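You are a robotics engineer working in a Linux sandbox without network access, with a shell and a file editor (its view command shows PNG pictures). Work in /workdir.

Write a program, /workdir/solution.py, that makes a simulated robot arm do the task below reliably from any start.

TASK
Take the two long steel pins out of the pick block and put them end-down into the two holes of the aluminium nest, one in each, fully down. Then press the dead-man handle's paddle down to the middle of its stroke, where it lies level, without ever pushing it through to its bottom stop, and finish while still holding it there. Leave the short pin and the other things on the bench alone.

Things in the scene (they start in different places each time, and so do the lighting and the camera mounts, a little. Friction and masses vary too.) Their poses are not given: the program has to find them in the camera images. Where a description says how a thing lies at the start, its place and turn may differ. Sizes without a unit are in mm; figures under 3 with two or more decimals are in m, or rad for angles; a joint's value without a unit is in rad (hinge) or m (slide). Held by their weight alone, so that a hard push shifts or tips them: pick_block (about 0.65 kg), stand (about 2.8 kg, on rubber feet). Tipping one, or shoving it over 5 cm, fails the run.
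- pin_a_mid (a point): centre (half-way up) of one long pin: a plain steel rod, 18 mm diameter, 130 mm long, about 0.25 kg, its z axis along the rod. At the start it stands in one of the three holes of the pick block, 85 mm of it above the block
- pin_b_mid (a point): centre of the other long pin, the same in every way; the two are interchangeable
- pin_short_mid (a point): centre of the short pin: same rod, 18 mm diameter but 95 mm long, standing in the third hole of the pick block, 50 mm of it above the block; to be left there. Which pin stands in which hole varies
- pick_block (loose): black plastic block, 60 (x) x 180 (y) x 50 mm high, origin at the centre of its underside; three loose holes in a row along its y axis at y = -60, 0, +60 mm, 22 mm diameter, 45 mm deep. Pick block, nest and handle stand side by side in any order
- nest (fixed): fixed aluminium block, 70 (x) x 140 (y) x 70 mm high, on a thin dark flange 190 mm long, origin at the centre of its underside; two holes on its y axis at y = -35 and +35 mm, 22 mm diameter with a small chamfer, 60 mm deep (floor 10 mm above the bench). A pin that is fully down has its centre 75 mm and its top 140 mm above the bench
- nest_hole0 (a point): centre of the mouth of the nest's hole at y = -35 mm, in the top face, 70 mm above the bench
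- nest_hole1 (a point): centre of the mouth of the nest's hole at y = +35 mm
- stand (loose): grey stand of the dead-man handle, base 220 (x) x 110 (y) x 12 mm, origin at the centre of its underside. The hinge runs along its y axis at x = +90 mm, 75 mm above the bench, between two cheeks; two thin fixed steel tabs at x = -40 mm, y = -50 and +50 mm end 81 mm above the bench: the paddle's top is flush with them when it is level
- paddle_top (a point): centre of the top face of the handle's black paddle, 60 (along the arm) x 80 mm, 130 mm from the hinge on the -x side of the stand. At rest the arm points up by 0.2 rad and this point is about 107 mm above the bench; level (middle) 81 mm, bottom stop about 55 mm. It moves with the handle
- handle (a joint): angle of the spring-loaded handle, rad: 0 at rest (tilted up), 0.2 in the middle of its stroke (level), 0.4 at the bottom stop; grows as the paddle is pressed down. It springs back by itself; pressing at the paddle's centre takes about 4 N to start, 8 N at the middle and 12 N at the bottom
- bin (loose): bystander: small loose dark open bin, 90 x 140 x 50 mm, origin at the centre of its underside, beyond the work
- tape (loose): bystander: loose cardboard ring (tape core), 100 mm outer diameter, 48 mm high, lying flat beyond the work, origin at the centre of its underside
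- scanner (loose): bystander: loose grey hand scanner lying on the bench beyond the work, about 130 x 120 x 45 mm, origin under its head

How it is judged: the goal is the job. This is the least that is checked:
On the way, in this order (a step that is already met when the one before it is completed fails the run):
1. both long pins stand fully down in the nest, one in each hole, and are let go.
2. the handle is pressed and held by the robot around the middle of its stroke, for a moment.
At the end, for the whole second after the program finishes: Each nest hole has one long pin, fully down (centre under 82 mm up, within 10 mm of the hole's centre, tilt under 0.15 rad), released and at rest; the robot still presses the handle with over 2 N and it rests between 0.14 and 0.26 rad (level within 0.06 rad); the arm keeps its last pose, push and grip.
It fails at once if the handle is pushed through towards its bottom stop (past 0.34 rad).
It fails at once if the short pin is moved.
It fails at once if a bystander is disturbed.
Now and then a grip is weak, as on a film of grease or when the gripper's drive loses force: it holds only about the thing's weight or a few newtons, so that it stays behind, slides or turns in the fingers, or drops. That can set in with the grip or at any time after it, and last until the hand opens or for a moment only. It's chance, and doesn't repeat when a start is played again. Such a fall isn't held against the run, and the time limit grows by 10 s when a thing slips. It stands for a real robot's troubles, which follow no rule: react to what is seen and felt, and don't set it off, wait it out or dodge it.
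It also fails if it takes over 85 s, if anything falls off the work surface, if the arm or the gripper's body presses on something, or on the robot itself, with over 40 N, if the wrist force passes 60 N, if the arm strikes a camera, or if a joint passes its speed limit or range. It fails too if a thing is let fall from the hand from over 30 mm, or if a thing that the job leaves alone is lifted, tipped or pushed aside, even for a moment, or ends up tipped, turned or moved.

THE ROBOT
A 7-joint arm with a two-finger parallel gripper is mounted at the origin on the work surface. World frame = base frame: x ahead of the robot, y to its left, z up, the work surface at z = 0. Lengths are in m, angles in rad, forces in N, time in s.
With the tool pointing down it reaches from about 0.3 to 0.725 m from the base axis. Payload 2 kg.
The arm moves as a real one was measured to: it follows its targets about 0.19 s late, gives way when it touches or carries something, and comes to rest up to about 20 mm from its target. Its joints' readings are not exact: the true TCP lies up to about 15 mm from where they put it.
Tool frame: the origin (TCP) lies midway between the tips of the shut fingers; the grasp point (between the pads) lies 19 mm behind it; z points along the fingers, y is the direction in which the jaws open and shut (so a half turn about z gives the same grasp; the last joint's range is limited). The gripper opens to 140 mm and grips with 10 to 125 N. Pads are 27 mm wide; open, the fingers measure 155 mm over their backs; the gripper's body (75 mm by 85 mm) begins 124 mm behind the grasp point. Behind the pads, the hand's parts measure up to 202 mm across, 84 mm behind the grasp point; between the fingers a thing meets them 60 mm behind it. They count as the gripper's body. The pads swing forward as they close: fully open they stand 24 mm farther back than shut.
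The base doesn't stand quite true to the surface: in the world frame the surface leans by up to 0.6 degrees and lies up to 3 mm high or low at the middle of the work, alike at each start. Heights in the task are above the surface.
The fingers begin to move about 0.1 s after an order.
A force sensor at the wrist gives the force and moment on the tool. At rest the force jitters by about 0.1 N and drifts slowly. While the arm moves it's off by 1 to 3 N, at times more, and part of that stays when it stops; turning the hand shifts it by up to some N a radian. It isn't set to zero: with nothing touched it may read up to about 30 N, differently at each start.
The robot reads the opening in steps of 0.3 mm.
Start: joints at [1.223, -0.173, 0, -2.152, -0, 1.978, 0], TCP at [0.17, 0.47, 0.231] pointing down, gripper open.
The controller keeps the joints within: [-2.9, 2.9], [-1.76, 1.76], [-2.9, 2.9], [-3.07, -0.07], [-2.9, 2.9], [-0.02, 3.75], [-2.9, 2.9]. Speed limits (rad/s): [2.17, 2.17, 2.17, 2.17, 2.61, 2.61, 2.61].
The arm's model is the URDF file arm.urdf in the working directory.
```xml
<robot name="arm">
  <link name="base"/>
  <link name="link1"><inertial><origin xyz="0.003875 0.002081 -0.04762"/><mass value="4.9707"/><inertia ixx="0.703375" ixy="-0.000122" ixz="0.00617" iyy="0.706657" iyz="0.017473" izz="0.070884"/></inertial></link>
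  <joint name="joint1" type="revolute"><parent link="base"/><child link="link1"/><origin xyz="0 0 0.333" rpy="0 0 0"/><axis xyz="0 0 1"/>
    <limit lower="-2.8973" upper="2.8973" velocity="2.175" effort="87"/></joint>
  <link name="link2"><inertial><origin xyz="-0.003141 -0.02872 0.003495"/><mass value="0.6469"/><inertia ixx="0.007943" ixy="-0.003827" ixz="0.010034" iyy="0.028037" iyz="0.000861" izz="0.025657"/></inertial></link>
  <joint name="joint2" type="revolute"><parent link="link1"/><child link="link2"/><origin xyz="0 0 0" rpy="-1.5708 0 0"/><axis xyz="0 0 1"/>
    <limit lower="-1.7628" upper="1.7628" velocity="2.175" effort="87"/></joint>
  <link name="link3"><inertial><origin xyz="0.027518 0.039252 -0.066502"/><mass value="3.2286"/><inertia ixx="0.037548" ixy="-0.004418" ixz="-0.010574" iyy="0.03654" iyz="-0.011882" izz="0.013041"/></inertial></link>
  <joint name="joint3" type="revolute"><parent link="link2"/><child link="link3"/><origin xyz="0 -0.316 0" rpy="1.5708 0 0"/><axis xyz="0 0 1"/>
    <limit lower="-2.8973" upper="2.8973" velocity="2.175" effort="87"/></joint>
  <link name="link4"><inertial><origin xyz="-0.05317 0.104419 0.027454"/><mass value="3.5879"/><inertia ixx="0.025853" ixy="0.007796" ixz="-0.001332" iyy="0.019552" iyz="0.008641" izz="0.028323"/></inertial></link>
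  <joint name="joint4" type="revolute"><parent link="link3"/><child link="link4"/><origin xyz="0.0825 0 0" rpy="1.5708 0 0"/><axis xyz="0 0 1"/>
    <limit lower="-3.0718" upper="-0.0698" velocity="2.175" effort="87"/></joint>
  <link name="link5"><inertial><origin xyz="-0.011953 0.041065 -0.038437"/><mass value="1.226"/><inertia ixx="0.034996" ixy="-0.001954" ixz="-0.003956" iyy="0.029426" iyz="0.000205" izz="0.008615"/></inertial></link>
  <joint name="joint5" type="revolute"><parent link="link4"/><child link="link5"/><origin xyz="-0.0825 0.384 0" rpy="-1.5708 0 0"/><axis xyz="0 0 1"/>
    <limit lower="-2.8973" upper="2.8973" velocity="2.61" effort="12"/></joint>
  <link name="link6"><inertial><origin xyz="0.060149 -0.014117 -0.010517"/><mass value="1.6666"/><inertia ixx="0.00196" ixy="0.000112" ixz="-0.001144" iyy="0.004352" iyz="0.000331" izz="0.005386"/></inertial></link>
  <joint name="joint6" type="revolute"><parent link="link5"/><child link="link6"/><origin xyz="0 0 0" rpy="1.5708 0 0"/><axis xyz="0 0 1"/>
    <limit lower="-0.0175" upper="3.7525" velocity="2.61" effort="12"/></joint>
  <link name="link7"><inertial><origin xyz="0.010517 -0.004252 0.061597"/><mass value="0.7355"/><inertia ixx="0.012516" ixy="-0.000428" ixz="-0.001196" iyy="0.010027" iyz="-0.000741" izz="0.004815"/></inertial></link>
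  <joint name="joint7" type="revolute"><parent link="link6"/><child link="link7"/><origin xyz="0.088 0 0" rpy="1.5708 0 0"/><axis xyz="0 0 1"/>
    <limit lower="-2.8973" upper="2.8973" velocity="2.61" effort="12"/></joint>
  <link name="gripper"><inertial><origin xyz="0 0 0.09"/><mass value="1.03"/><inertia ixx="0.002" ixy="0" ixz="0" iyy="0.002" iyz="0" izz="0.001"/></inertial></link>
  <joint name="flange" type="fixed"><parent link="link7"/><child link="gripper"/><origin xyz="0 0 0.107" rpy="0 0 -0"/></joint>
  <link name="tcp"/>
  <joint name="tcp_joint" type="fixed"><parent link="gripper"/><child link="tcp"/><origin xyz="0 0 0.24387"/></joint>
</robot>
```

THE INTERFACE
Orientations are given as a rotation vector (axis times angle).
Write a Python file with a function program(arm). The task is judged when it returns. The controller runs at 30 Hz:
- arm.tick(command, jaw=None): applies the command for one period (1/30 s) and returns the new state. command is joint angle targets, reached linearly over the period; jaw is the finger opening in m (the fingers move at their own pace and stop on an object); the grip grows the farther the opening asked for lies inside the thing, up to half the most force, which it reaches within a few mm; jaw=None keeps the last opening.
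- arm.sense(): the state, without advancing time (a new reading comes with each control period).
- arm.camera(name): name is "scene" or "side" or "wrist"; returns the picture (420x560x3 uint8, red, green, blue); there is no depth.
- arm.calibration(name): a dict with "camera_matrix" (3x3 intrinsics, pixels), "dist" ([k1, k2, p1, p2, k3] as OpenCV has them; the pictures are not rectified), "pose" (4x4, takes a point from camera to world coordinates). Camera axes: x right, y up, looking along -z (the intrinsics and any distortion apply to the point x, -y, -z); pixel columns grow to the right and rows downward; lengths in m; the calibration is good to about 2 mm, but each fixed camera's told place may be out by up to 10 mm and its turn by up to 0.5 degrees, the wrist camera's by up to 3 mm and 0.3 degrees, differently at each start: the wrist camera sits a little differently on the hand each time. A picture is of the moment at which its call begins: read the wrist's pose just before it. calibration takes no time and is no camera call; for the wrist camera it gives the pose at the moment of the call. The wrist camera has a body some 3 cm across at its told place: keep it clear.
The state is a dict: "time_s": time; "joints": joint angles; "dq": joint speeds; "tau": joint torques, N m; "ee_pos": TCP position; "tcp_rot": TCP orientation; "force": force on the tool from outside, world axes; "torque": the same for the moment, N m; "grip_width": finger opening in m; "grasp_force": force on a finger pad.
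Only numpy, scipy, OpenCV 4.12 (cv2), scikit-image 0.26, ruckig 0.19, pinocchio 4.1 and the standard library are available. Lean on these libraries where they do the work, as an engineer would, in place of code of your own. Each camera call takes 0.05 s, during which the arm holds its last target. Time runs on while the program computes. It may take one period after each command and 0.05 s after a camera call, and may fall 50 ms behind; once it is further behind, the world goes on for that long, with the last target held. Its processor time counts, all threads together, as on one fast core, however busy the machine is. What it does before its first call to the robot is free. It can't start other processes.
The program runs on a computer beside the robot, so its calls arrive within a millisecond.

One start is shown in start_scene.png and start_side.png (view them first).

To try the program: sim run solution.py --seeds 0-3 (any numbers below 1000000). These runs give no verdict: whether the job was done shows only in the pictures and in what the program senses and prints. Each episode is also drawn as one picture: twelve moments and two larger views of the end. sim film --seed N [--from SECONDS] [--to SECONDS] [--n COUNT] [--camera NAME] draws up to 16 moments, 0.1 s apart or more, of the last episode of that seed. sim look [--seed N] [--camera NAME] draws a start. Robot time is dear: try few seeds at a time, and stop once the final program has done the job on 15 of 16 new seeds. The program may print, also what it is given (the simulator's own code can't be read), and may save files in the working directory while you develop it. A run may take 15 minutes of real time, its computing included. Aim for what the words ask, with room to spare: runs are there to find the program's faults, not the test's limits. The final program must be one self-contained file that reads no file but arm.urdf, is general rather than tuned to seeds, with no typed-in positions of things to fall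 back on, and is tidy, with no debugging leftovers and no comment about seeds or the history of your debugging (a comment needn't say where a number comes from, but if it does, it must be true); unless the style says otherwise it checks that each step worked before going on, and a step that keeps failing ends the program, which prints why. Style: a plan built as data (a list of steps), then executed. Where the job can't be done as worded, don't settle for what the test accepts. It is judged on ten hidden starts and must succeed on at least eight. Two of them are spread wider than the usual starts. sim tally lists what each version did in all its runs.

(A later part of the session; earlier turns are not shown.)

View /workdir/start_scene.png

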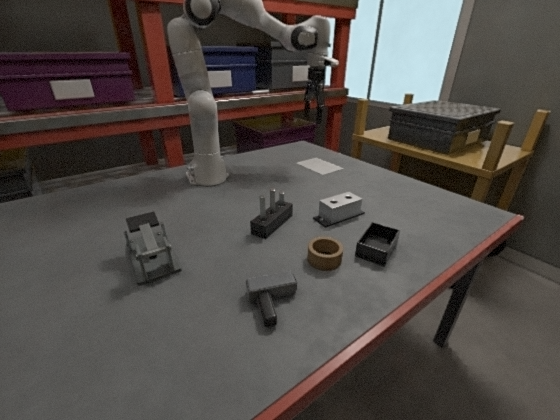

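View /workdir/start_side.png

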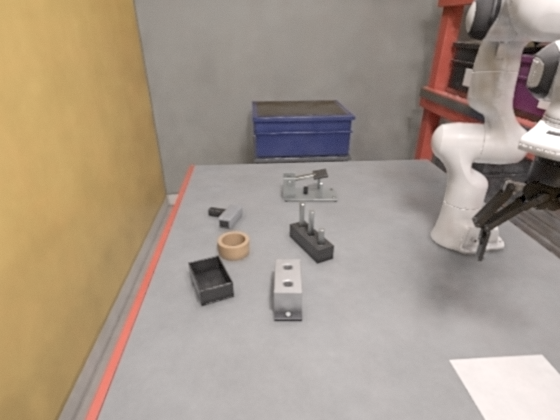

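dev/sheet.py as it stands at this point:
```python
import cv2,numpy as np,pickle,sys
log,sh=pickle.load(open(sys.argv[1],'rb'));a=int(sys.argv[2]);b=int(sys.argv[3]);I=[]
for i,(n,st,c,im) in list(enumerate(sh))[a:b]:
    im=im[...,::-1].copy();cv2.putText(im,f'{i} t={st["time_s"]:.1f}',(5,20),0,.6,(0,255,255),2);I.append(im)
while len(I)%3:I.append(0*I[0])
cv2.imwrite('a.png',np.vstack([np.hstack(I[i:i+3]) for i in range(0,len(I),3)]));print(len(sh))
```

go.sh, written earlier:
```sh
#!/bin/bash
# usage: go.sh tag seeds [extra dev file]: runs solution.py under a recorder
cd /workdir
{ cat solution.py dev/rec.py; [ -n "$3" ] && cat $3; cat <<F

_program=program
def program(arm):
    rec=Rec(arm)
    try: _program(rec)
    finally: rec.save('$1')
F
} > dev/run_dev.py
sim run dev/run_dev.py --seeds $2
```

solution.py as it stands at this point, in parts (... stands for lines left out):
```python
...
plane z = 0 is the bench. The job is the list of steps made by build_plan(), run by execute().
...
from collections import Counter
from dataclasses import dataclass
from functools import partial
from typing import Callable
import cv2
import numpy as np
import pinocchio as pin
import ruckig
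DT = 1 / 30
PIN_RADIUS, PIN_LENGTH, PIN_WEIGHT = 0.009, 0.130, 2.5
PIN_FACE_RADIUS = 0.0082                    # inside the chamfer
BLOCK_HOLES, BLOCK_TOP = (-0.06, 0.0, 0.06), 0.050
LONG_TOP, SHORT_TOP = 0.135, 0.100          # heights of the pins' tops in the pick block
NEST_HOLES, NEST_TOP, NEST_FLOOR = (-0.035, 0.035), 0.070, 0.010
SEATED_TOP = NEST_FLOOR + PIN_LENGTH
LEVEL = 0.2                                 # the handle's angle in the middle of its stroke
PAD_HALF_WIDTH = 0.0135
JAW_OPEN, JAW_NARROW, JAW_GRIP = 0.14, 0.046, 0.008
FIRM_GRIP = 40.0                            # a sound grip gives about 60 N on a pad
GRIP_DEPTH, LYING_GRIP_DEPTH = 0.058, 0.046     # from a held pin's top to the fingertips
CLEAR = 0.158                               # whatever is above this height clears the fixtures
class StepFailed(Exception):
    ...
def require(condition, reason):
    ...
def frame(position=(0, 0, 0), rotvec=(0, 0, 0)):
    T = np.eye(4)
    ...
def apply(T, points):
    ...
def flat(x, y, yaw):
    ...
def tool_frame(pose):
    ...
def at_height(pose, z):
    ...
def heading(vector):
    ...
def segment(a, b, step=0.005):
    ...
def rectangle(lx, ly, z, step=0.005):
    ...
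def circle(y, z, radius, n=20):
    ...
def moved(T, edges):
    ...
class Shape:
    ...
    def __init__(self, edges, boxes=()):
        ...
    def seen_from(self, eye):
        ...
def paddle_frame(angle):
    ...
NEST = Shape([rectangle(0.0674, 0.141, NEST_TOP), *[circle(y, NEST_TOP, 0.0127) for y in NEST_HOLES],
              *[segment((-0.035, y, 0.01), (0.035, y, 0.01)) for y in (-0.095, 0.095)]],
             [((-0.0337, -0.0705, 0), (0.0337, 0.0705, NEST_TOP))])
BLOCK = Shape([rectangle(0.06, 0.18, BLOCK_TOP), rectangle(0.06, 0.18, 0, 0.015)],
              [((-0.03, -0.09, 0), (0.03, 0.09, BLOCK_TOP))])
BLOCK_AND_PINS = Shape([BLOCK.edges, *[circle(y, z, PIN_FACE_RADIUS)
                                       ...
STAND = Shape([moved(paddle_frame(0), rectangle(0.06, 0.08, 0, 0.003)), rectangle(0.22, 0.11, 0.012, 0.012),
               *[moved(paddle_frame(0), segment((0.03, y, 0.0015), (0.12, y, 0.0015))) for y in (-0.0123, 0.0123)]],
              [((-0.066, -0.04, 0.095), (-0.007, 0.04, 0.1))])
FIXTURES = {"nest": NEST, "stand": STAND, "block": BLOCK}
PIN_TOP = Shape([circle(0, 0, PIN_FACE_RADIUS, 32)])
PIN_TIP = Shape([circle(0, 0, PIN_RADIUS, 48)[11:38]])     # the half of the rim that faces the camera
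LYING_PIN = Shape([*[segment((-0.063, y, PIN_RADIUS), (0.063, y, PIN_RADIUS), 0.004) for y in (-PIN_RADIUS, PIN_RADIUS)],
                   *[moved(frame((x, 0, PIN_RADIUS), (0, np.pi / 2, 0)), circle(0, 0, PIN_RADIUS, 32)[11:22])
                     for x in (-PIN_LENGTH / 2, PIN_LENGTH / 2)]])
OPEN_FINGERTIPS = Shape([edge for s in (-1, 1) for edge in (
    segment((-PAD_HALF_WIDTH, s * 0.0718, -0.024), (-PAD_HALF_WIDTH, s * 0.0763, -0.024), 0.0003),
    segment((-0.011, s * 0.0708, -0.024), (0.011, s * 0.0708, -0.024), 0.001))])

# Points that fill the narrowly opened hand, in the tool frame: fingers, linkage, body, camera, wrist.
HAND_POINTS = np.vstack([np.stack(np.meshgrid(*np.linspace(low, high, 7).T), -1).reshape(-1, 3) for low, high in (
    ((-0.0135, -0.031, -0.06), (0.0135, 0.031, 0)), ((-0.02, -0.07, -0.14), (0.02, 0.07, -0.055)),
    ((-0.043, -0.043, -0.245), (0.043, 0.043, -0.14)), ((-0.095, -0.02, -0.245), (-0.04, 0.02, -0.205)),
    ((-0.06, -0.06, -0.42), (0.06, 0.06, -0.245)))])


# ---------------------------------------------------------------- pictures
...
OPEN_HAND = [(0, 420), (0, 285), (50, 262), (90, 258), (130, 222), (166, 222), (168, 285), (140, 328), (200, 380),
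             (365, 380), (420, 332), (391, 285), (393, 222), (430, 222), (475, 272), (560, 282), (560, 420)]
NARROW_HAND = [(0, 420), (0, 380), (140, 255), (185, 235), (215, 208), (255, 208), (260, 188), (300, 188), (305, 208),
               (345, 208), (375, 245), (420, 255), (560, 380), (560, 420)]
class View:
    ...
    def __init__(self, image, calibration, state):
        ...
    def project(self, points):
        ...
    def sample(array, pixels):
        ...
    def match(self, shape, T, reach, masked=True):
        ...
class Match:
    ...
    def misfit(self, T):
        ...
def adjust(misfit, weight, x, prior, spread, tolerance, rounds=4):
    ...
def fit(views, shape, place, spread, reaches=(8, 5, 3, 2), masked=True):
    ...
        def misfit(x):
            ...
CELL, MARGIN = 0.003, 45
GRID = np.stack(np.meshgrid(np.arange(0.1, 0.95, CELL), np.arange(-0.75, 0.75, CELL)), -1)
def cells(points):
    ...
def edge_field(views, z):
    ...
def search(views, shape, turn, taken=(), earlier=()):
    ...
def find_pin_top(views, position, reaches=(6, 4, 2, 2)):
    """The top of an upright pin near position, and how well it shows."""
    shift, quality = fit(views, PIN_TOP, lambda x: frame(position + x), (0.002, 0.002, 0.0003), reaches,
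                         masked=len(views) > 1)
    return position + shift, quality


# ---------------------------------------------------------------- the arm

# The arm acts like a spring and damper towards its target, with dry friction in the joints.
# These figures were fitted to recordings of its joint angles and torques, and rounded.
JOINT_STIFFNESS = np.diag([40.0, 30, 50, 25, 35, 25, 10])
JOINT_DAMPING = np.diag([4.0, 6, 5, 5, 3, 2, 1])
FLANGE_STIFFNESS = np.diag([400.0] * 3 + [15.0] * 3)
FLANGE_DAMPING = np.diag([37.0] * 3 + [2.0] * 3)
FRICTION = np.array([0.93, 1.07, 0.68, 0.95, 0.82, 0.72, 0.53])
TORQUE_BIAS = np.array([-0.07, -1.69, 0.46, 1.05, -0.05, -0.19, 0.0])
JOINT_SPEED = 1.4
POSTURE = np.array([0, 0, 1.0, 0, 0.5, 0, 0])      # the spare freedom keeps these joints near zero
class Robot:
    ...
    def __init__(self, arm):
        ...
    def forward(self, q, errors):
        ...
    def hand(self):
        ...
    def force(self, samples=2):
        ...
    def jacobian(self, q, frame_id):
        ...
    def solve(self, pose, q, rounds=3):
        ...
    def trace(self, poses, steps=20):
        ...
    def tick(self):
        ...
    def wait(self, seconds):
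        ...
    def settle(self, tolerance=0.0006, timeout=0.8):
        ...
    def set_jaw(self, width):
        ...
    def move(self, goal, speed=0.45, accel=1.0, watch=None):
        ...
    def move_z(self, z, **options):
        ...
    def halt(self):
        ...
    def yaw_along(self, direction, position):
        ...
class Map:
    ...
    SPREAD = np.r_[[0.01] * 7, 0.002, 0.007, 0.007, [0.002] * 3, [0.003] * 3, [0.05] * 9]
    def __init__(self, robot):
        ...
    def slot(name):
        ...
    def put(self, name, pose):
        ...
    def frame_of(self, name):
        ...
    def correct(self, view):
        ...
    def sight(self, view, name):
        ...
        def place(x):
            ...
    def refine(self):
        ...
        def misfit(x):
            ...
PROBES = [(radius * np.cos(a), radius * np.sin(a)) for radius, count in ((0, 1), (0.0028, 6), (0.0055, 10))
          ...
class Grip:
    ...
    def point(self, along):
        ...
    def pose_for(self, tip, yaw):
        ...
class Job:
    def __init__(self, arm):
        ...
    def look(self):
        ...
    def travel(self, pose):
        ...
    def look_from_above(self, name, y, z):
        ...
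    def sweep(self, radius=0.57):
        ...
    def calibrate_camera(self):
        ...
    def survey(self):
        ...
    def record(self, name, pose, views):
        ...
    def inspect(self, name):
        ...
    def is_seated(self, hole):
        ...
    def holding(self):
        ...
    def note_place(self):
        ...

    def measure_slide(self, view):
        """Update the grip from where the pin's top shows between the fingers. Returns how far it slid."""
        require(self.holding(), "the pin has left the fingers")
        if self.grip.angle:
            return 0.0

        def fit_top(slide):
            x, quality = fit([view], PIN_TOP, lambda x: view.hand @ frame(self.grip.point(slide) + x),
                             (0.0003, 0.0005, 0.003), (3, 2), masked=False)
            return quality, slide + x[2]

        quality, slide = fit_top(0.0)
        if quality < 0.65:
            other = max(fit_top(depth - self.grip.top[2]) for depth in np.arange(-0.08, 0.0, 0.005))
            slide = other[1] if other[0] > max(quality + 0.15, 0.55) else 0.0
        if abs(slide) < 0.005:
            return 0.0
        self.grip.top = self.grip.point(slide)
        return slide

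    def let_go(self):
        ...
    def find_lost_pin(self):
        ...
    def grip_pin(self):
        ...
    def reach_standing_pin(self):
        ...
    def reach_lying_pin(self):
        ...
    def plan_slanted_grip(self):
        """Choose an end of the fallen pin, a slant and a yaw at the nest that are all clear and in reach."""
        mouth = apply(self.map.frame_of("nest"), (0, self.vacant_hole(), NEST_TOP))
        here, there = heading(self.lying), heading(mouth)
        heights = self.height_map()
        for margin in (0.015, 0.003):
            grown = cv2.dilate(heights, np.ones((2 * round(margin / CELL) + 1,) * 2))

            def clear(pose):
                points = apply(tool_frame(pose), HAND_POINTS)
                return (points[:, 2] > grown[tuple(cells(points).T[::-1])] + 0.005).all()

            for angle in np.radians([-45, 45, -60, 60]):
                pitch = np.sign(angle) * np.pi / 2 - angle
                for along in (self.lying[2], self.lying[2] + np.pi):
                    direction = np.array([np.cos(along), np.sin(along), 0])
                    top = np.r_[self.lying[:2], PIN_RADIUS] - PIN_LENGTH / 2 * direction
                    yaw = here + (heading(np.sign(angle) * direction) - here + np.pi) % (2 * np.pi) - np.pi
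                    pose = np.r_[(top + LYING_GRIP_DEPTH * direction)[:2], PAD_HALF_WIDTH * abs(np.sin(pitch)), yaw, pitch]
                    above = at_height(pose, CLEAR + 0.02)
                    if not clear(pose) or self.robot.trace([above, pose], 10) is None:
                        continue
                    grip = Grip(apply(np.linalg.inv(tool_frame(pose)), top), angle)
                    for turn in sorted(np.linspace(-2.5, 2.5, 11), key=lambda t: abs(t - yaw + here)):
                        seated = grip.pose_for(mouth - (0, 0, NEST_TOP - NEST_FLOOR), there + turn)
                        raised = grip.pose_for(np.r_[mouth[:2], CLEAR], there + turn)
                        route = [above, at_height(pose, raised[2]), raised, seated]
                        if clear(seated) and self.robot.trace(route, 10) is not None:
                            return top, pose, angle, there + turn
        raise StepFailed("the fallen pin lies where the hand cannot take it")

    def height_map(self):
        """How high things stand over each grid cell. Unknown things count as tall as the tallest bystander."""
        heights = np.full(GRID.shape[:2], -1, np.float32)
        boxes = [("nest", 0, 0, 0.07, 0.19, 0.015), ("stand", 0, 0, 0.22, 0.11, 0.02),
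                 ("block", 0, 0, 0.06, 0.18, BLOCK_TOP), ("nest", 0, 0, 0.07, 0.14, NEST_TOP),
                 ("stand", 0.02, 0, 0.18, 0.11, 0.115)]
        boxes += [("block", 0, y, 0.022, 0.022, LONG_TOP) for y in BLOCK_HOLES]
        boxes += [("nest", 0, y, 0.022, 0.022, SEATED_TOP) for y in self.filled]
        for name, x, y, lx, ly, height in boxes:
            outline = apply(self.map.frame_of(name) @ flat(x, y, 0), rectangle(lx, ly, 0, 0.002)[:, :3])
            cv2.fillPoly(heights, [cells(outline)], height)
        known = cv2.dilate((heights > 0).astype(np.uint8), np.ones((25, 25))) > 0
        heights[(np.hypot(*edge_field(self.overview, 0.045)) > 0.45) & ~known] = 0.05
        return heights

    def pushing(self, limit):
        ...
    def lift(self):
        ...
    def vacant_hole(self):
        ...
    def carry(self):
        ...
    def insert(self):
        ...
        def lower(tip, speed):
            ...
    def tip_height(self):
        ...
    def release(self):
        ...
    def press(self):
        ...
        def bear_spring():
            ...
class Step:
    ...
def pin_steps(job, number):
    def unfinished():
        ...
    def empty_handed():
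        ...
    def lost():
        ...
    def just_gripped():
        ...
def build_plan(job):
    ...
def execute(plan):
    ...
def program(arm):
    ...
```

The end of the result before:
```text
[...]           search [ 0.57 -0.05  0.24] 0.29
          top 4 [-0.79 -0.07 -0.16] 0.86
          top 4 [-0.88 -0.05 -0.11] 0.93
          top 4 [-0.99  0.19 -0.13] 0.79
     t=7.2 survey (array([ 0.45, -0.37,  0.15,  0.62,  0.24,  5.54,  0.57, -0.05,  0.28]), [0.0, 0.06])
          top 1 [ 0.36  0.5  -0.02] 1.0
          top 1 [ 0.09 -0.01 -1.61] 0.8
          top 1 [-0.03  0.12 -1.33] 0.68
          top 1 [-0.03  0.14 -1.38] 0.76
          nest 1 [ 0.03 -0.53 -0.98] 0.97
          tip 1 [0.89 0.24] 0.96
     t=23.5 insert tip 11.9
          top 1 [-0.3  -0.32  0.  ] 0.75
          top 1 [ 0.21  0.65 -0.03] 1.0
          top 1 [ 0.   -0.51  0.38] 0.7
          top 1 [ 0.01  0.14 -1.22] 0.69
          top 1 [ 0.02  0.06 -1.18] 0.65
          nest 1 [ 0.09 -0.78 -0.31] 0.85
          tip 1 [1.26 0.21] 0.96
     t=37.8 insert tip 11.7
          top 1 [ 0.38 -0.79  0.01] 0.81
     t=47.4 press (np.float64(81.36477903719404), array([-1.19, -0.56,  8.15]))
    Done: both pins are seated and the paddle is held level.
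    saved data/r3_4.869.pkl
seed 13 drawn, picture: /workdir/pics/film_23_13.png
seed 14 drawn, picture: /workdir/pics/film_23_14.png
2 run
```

```bash
cd /workdir; cat > dev/t9.py <<'E'
import sys;sys.path.insert(0,'.');sys.path.insert(0,'dev')
import solution as S,pickle,glob
from solution import *
np.set_printoptions(precision=2,suppress=True,linewidth=220)
class Fake:
    def __init__(s,st):s.st=st
    def sense(s):return s.st
def replay(fn):
    log,sh=pickle.load(open(fn,'rb'));job=Job(Fake(sh[0][1]));V=[View(x[3],x[2],x[1]) for x in sh];it=iter(V)
    job.look=lambda:job.map.correct(next(it));job.travel=lambda *a,**k:None
    job.calibrate_camera();job.survey();job.inspect('nest');job.inspect('block')
    return job,[job.map.correct(v) for v in V],sh,log
def scores(v,tops,c=2.5):
    g=cv2.GaussianBlur(v.image.mean(2),(0,0),.7);gx=cv2.Sobel(g,-1,1,0)/8;gy=cv2.Sobel(g,-1,0,1)/8
    a=np.r_[np.linspace(-1.1,1.1,15),np.pi+np.linspace(-1.1,1.1,15)];d=np.c_[np.cos(a),np.sin(a),0*a]
    P=tops[:,None,None]+np.array([.0076,.0081,.0086,.0091])[None,:,None,None]*d
    px=v.project(apply(v.hand,P));n=px[:,-1]-px[:,0];n/=np.linalg.norm(n,axis=-1,keepdims=True)
    sh=px.shape;X=v.sample(gx,px.reshape(sh[0],-1,2)).reshape(sh[:3]);Y=v.sample(gy,px.reshape(sh[0],-1,2)).reshape(sh[:3])
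    al=X*n[:,None,:,0]+Y*n[:,None,:,1];ac=X*n[:,None,:,1]-Y*n[:,None,:,0]
    return (al**2/(al**2+9*ac**2+c**2)).max(1).mean(1)
if __name__=='__main__':
  for fn in sorted(glob.glob('data/r[123]_*.pkl')):
    job,V,sh,log=replay(fn);m=job.map;out=[]
    taken=[m.x[m.slot(n)] for n in ('nest','stand')];p,s1=search(V[1:5],BLOCK_AND_PINS,np.pi,taken);p2,s2=search(V[1:5],BLOCK_AND_PINS,np.pi,taken+[p])
    for v,s in zip(V,sh):
        if .015<s[1]['grip_width']<.018:
            z=np.arange(-.08,0,.001);sc=scores(v,np.c_[0*z,0*z,z]);k=sc.argmax();out.append('%d:%.2f/%.2f'%(z[k]*1e3,sc[k],sc[abs(z+.058)>.007].max()))
    print(fn[5:],'%.2f %.2f'%(s1,s2),*out)
E
python dev/t9.py
```

```text
r1_1.154.pkl 0.38 0.15 -55:0.81/0.57 -55:0.77/0.50 -56:0.71/0.34 -56:0.81/0.56 -56:0.80/0.36 -57:0.67/0.30
r1_3.895.pkl 0.43 0.15 -56:0.83/0.42 -57:0.84/0.40 -56:0.77/0.44 -57:0.87/0.38 -57:0.87/0.39 -59:0.81/0.40
r2_0.134.pkl 0.39 0.16 -56:0.81/0.50 -56:0.67/0.38 -60:0.75/0.50 -57:0.82/0.55
r2_1.829.pkl 0.53 0.18 -59:0.93/0.51 -60:0.91/0.61 -59:0.89/0.45 -59:0.94/0.52 -59:0.91/0.50 -58:0.86/0.51
r2_2.107.pkl 0.31 0.23 -55:0.70/0.38 -55:0.71/0.33 -57:0.72/0.40 -55:0.82/0.43 -55:0.83/0.37 -57:0.67/0.33
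r2_2.501.pkl 0.39 0.17 -56:0.82/0.37 -57:0.81/0.40 -56:0.81/0.34 -56:0.84/0.48 -56:0.84/0.40 -56:0.83/0.32
r2_3.004.pkl 0.38 0.17 -55:0.86/0.51 -55:0.84/0.53 -55:0.77/0.43 -56:0.88/0.50 -56:0.84/0.41 -55:0.77/0.35
r2_3.949.pkl 0.44 0.18 -57:0.91/0.44
r2_3.994.pkl 0.35 0.14 -58:0.78/0.34 -59:0.69/0.41 -60:0.70/0.33 -58:0.67/0.36 -60:0.66/0.34 -59:0.69/0.38
r2_5.900.pkl 0.38 0.17 -56:0.77/0.36 -58:0.75/0.33 -59:0.73/0.29 -56:0.75/0.41 -57:0.72/0.31 -57:0.74/0.38
r3_1.829.pkl 0.54 0.19 -59:0.90/0.60 -59:0.88/0.45 -58:0.89/0.45 -59:0.92/0.42 -58:0.88/0.43 -58:0.87/0.48
r3_4.869.pkl 0.31 0.18 -57:0.76/0.28 -57:0.68/0.30 -57:0.69/0.34 -57:0.68/0.32 -56:0.69/0.31 -57:0.73/0.28
```

```bash
cd /workdir; python - <<'E'
s=open('solution.py').read()
a=s.index("        def fit_top(slide):");b=s.index("        self.grip.top = self.grip.point(slide)")
s=s[:a]+'''        depths = np.arange(-0.08, 0.0, 0.001)
        scores = pin_top_scores(view, self.grip.top * (1, 1, 0) + np.outer(depths, (0, 0, 1)))
        slide = depths[scores.argmax()] - self.grip.top[2]
        if abs(slide) < 0.006 or scores.max() < 0.5:
            return 0.0
'''+s[b:]
s=s.replace('''# ---------------------------------------------------------------- the arm
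''','''def pin_top_scores(view, centres):
    """How well the near and far arcs of a held pin's top show at each centre (in the tool frame)."""
    grey = cv2.GaussianBlur(view.image.mean(2), (0, 0), 0.7)
    gradient = np.dstack([cv2.Sobel(grey, -1, 1, 0), cv2.Sobel(grey, -1, 0, 1)]) / 8
    a = np.r_[np.linspace(-1.1, 1.1, 15), np.linspace(np.pi - 1.1, np.pi + 1.1, 15)]
    rings = np.array([view.project(apply(view.hand, centres[:, None] + r * np.c_[np.cos(a), np.sin(a), 0 * a]))
                      for r in np.linspace(PIN_FACE_RADIUS - 0.0006, PIN_RADIUS, 4)])
    outward = (rings[-1] - rings[0]) / np.linalg.norm(rings[-1] - rings[0], axis=-1, keepdims=True)
    g = np.array([view.sample(gradient, ring) for ring in rings])
    across = (g * outward).sum(-1) ** 2
    along = (g ** 2).sum(-1) - across
    return (across / (across + 9 * along + 6)).max(0).mean(1)


# ---------------------------------------------------------------- the arm
''')
open('solution.py','w').write(s)
E
cat >> dev/verbose.py <<'E'
_pts=pin_top_scores
def pin_top_scores(v,c):
    r=_pts(v,c);print('      slide',round(c[r.argmax(),2]*1e3),round(r.max(),2));return r
E
cat > dev/drop.py <<'E'
# fault injection for testing only: opens the jaws once during the first carry
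_carry=Job.carry;_done=[]
def carry(self):
    r=self.robot;t=r.tick;n=[0];k=12+int(float(self.arm.key)*1000)%22
    def tick():
        n[0]+=1
        if not _done:
            if n[0]==k:r.jaw=.022
            if n[0]==k+8:r.jaw=JAW_GRIP;_done.append(1)
        t()
    r.tick=tick
    try:_carry(self)
    finally:r.tick=t
Job.carry=carry
E
cat dev/verbose.py dev/drop.py > dev/vd.py; dev/go.sh d1 15-17 dev/vd.py
```

```text
seed 15: ran (35.73 s, 1.68 s of it while the program computed)
  peaks (forces smoothed over 0.04 s; joint_speed as a share of its limit): {'wrist_N': 4.85, 'joint_speed': 0.53}
  printed:
          search [ 0.61 -0.28  2.96] 0.64
          search [ 0.61 -0.01  0.16] 0.47
          search [0.5  0.18 2.88] 0.4
          top 4 [ 0.23 -0.78 -0.07] 1.0
          top 4 [ 0.31 -0.41  0.04] 0.94
          top 4 [ 0.19 -0.18  0.01] 1.0
     t=7.2 survey (array([ 0.6 , -0.26,  3.03,  0.61, -0.01,  0.14,  0.49,  0.18,  2.88]), [-0.06, 0.0])
          top 1 [ 0.64  0.61 -0.01] 1.0
          slide -58 0.73
    'carry pin 1' failed: the pin has left the fingers. Trying again.
          top 4 [-0.56 -1.96  0.03] 0.51
          search [ 0.62 -0.12  2.32] 0.52
     t=28.6 find_lost_pin ([0.0], [], array([ 0.62, -0.12,  2.32]))
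          lying 1 [-0.77  1.32 34.12] 0.72
     t=31.6 plan_slanted_grip FAILED
    'grip pin 1' failed: the fallen pin lies where the hand cannot take it. Trying again.
          lying 1 [ 0.08 -0.14  0.29] 0.73
     t=32.9 plan_slanted_grip FAILED
    'grip pin 1' failed: the fallen pin lies where the hand cannot take it. Trying again.
          lying 1 [-0.05  0.06 -0.2 ] 0.71
     t=33.6 plan_slanted_grip FAILED
    'grip pin 1' failed: the fallen pin lies where the hand cannot take it. Trying again.
          lying 1 [ 0.04 -0.02  0.59] 0.71
     t=34.0 plan_slanted_grip FAILED
    'grip pin 1' failed: the fallen pin lies where the hand cannot take it. Trying again.
          lying 1 [ 0.02  0.   -1.05] 0.71
     t=34.3 plan_slanted_grip FAILED
    Giving up: 'grip pin 1' failed 5 times, lastly because the fallen pin lies where the hand cannot take it.
    saved data/d1_1.776.pkl
seed 16: ran (41.94 s, 1.46 s of it while the program computed)
  peaks (forces smoothed over 0.04 s; joint_speed as a share of its limit): {'wrist_N': 8.54, 'joint_speed': 0.54}
  printed:
          search [ 0.58 -0.08  0.24] 0.59
          search [0.56 0.18 6.  ] 0.48
          search [ 0.49 -0.19  0.24] 0.43
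          top 4 [ 0.56 -0.28  0.15] 1.0
          top 4 [ 0.66 -0.31  0.26] 0.97
          top 4 [0.1  0.03 0.08] 1.0
     t=7.1 survey (array([ 0.56, -0.07,  0.24,  0.56,  0.18,  6.02,  0.49, -0.19,  0.24]), [0.0, 0.06])
          top 1 [-0.32  0.28 -0.02] 0.75
          slide -58 0.91
    'carry pin 1' failed: the pin has left the fingers. Trying again.
          top 1 [ 0.25 -2.21  0.02] 0.88
     t=20.8 find_lost_pin ([0.06], [-0.035], None)
          top 1 [-0.37  0.24 -0.02] 0.78
          slide -59 0.85
          slide -59 0.82
          slide -58 0.8
          nest 1 [ 0.13 -0.04  0.3 ] 0.95
          tip 1 [0.11 0.23] 1.0
     t=32.1 insert tip 10.4
          top 1 [ 0.37  0.13 -0.  ] 0.88
     t=40.6 press (np.float64(82.37244539337621), array([-1.56, -0.81,  8.28]))
    Done: both pins are seated and the paddle is held level.
    saved data/d1_4.298.pkl
seed 17: ran (78.5 s, 1.75 s of it while the program computed)
  peaks (forces smoothed over 0.04 s; joint_speed as a share of its limit): {'wrist_N': 8.65, 'joint_speed': 0.62}
  printed:
          search [ 0.59 -0.32  0.08] 0.6
          search [0.46 0.02 0.16] 0.46
          search [0.42 0.2  2.8 ] 0.43
          top 4 [-2.73  0.55  0.  ] 0.6
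          top 4 [0.54 0.12 0.1 ] 0.9
          top 4 [0.66 0.05 0.12] 1.0
          top 4 [0.49 0.04 0.04] 1.0
     t=7.0 survey (array([ 0.58, -0.31,  0.07,  0.46,  0.02,  0.17,  0.43,  0.2 ,  2.8 ]), [0.0, 0.06])
          top 1 [-0.   -0.21 -0.01] 0.88
          slide -59 0.86
    'carry pin 1' failed: the pin has left the fingers. Trying again.
          top 4 [-2.9   1.24 -0.01] 0.55
          search [0.5  0.28 1.28] 0.53
     t=28.6 find_lost_pin ([0.06], [], array([0.5 , 0.28, 1.28]))
          lying 1 [ -1.27  -5.91 -21.33] 0.58
     t=31.0 plan_slanted_grip (array([0.52, 0.33, 0.01]), array([ 0.5 ,  0.29,  0.01, -1.88,  0.52]), np.float64(1.0471975511965976), np.float64(-3.0326845751596845))
          nest 1 [0. 0. 0.] 0.0
     t=49.0 insert tip 12.2
          top 1 [ 2.03 -0.1  -0.  ] 0.69
          top 1 [ 1.26  0.75 -0.02] 0.97
          slide -58 0.87
          slide -58 0.8
          slide -58 0.8
          nest 1 [ 0.15 -0.36  0.88] 0.98
          tip 1 [1.8  0.32] 0.97
     t=68.1 insert tip 11.4
          top 1 [0.74 0.05 0.01] 0.79
     t=77.1 press (np.float64(82.19179287584957), array([-1.91, -0.53,  8.4 ]))
    Done: both pins are seated and the paddle is held level.
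    saved data/d1_9.928.pkl
seed 15 drawn, picture: /workdir/pics/film_26_15.png
seed 16 drawn, picture: /workdir/pics/film_26_16.png
seed 17 drawn, picture: /workdir/pics/film_26_17.png
3 run
```

```bash
cd /workdir; python dev/sheet.py data/d1_1.776.pkl 9 15; cp a.png b.png; python dev/sheet.py data/d1_9.928.pkl 12 21;  sim film --seed 17 --from 31 --to 51 --n 16 --camera side
```

View /workdir/b.png

View /workdir/a.png

```text
19
25
picture: /workdir/pics/part_0_17.png
```

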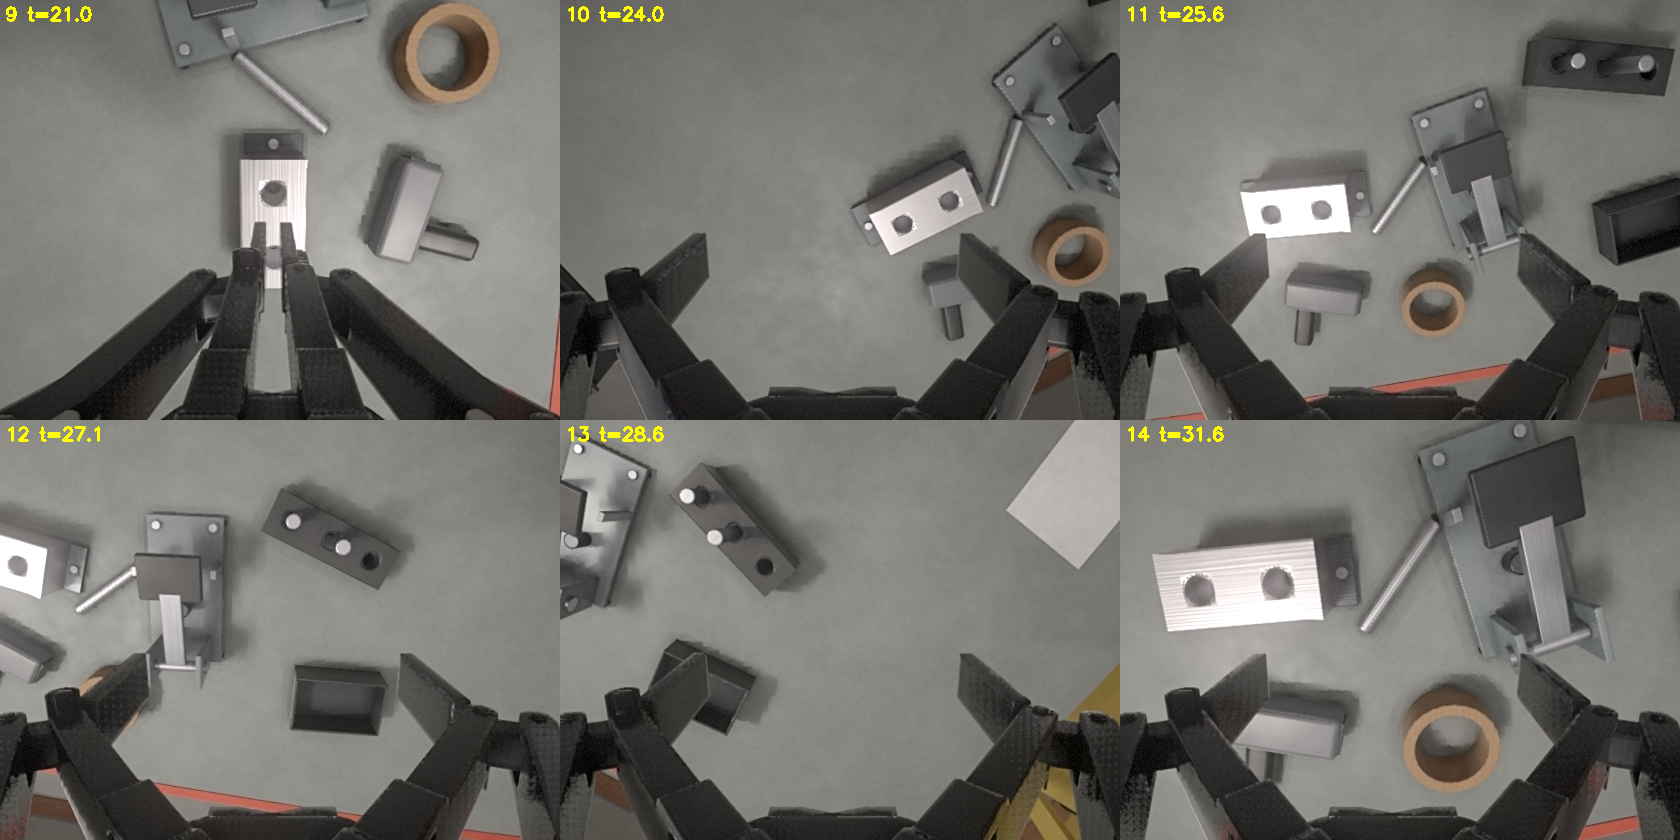

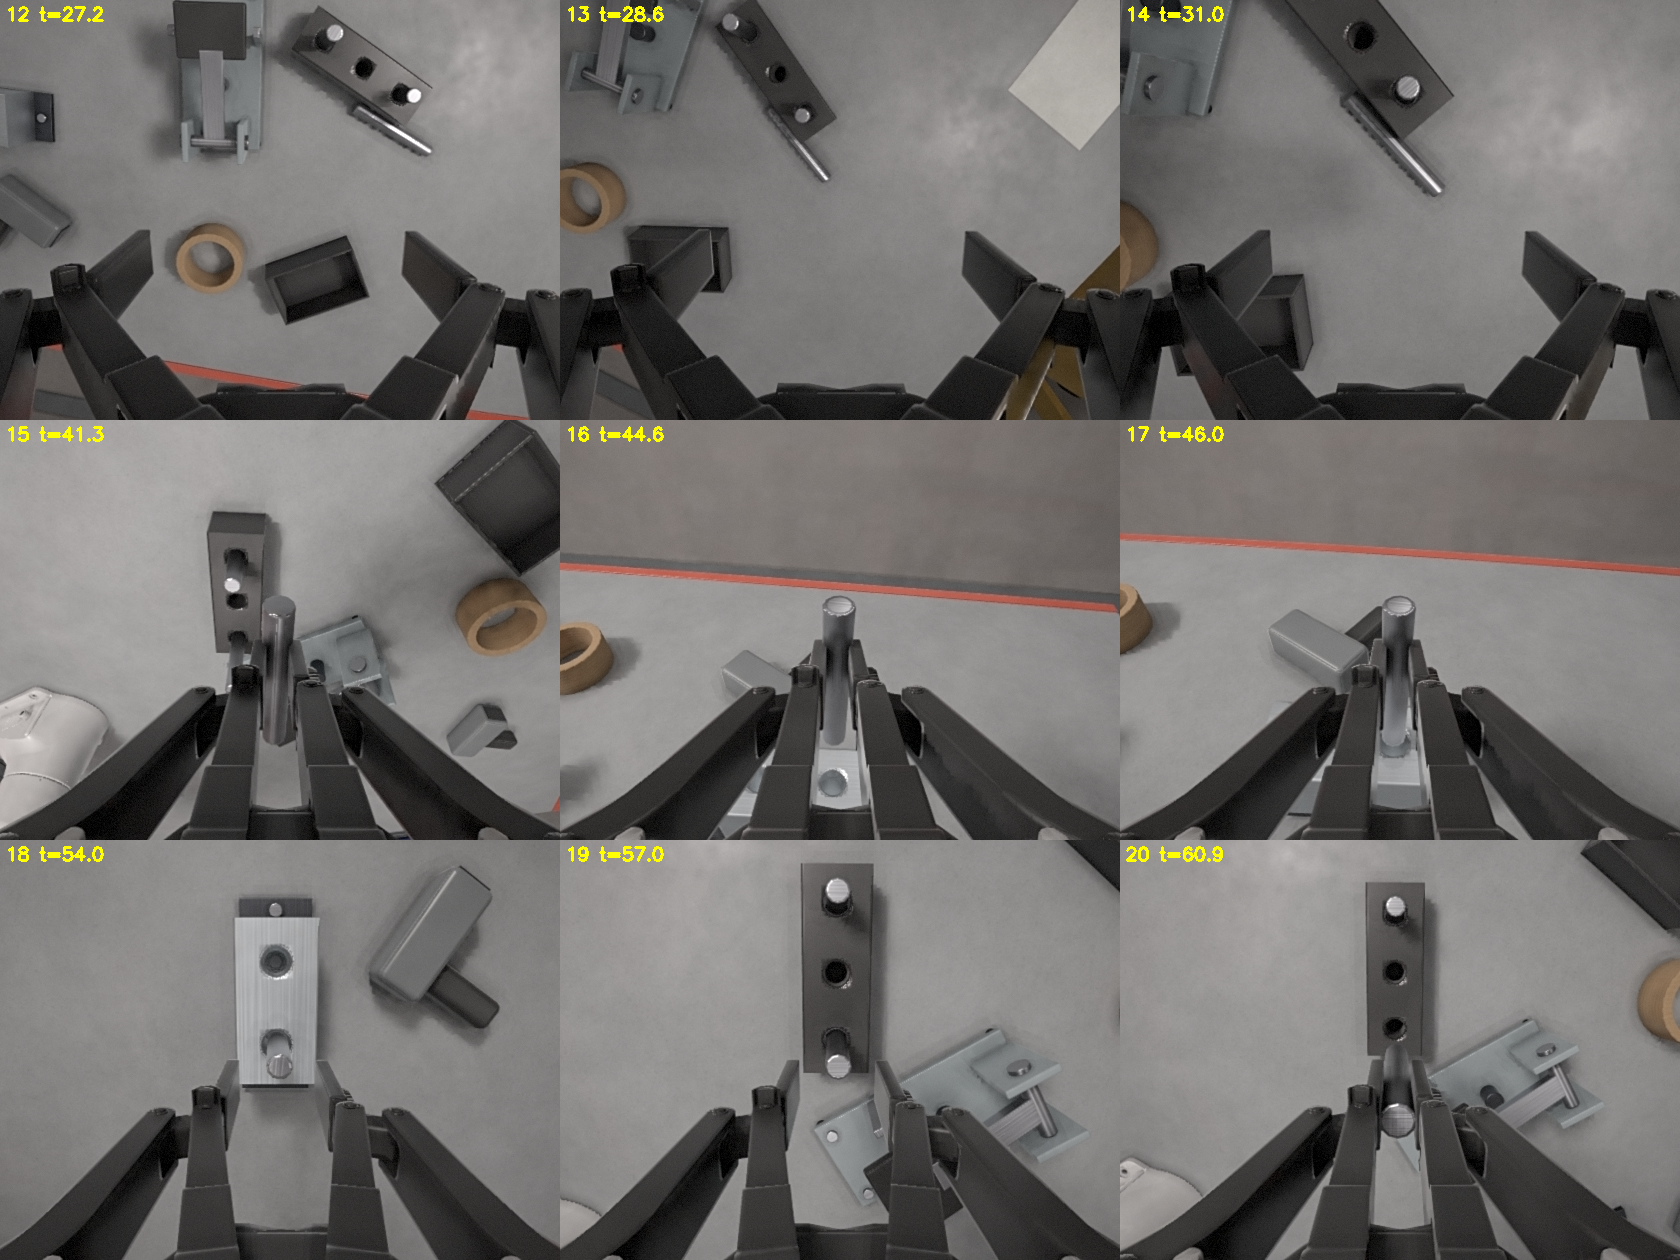

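```bash
cd /workdir; python - <<'E'
s=open('solution.py').read()
s=s.replace('''        boxes = [("nest", 0, 0, 0.07, 0.19, 0.015), ("stand", 0, 0, 0.22, 0.11, 0.02),
                 ("block", 0, 0, 0.06, 0.18, BLOCK_TOP), ("nest", 0, 0, 0.07, 0.14, NEST_TOP),
                 ("stand", 0.02, 0, 0.18, 0.11, 0.115)]
''','''        boxes = [("nest", 0, 0, 0.07, 0.19, 0.015), ("stand", 0, 0, 0.22, 0.11, 0.02),
                 ("block", 0, 0, 0.06, 0.18, BLOCK_TOP), ("nest", 0, 0, 0.07, 0.14, NEST_TOP),
                 ("stand", -0.04, 0, 0.016, 0.112, 0.082), ("stand", 0.09, 0, 0.05, 0.1, 0.1),
                 ("stand", 0.04, 0, 0.1, 0.03, 0.105), ("stand", -0.036, 0, 0.064, 0.08, 0.115)]
''')
open('solution.py','w').write(s)
E
cat > dev/t10.py <<'E'
import sys;sys.path.insert(0,'dev')
from t9 import *
import time
src=open('solution.py').read()
def variant(angles,w):
    ns={};exec(src.replace("[-45, 45, -60, 60]",angles).replace("0.031",w),ns);return ns
VAR=[variant("[-45, 45, -60, 60]","0.031"),variant("[-45, 45, -60, 60]","0.025"),variant("[-45, 45, -60, 60,-30,30,-75,75]","0.025")]
def one(fn):
    job,V,sh,log=replay(fn);m=job.map;rng=np.random.default_rng(0);H=job.height_map();job.height_map=lambda:H;r=job.robot
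    a,b=m.x[m.slot('nest')][:2],m.x[m.slot('block')][:2];out=[];tt=0
    while len(out)<14:
        p=np.r_[a+(b-a)*rng.random()+rng.normal(size=2)*.07,rng.random()*np.pi]
        pts=apply(flat(*p),LYING_PIN.edges[:,:3])
        if (H[tuple(cells(pts).T[::-1])]>0).any():continue
        job.lying=p;be=heading(p);re=np.clip(np.hypot(*p[:2])+.04,.36,.7);r.pose=np.array([re*np.cos(be),re*np.sin(be),.17,be,0])
        q=np.array([be,.3,0,-2,0,2.3,0]);r.path=[r.solve(r.pose,q,30)]*5;row=[]
        for ns in VAR:
            t=time.time()
            try:ns['Job'].plan_slanted_grip(job);row.append(1)
            except Exception as e:
                assert 'cannot take' in str(e),e
                row.append(0)
            tt=max(tt,time.time()-t)
        G=cv2.dilate(H,np.ones((3,3)));ok=0
        for d in (0,.025,-.025):
            P=apply(tool_frame((p[0]+d*np.cos(p[2]),p[1]+d*np.sin(p[2]),.002,p[2],0)),VAR[1]['HAND_POINTS']);ok|=(P[:,2]>G[tuple(cells(P).T[::-1])]+.005).all()
        out.append(row+[ok|row[-1]])
    neg=[find_pin_top([V[5]],apply(m.frame_of('nest'),(0,y,.14)))[1] for y in NEST_HOLES]
    print(fn,np.mean(out,0),round(tt,2),np.array(neg));cv2.imwrite('hm.png',np.clip(H*1500+30*(H>0),0,255));return out
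if __name__=='__main__':
    from multiprocessing import Pool
    print(np.concatenate(Pool(4).map(one,sorted(glob.glob('data/r[123]_*.pkl')))).mean(0))
E
OMP_NUM_THREADS=1 python dev/t10.py
```

View /workdir/hm.png

View /workdir/pics/part_0_17.png

```text
data/r2_1.829.pkl [0.14 0.14 0.57 0.71] 0.06 [0.43 0.17]
data/r2_2.107.pkl [0.29 0.29 0.43 0.64] 0.04 [0.16 0.25]
data/r2_3.994.pkl [0.79 0.79 0.93 0.93] 0.19 [0.21 0.3 ]
data/r1_1.154.pkl [0.86 0.86 0.86 0.93] 0.07 [0.21 0.22]
data/r2_3.004.pkl [0.21 0.21 0.5  0.79] 0.15 [0.58 0.28]
data/r3_1.829.pkl [0.21 0.21 0.64 0.79] 0.06 [0.39 0.35]
data/r2_0.134.pkl [0.5  0.5  0.71 0.93] 0.11 [0.26 0.5 ]
data/r2_3.949.pkl [0.5  0.5  0.71 0.86] 0.1 [0.35 0.36]
data/r3_4.869.pkl [0.5  0.5  0.79 0.93] 0.07 [0.3 0.3]
data/r1_3.895.pkl [0.36 0.43 0.57 0.71] 0.09 [0.32 0.41]
data/r2_2.501.pkl [0.36 0.43 0.64 0.71] 0.13 [0.35 0.52]
data/r2_5.900.pkl [0.21 0.21 0.36 0.71] 0.41 [0.22 0.62]
[0.41 0.42 0.64 0.8 ]
[ WARN:0@2.445] global loadsave.cpp:1063 imwrite_ Unsupported depth image for selected encoder is fallbacked to CV_8U.
[ WARN:0@2.636] global loadsave.cpp:1063 imwrite_ Unsupported depth image for selected encoder is fallbacked to CV_8U.
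[ WARN:0@3.081] global loadsave.cpp:1063 imwrite_ Unsupported depth image for selected encoder is fallbacked to CV_8U.
[ WARN:0@3.125] global loadsave.cpp:1063 imwrite_ Unsupported depth image for selected encoder is fallbacked to CV_8U.
```

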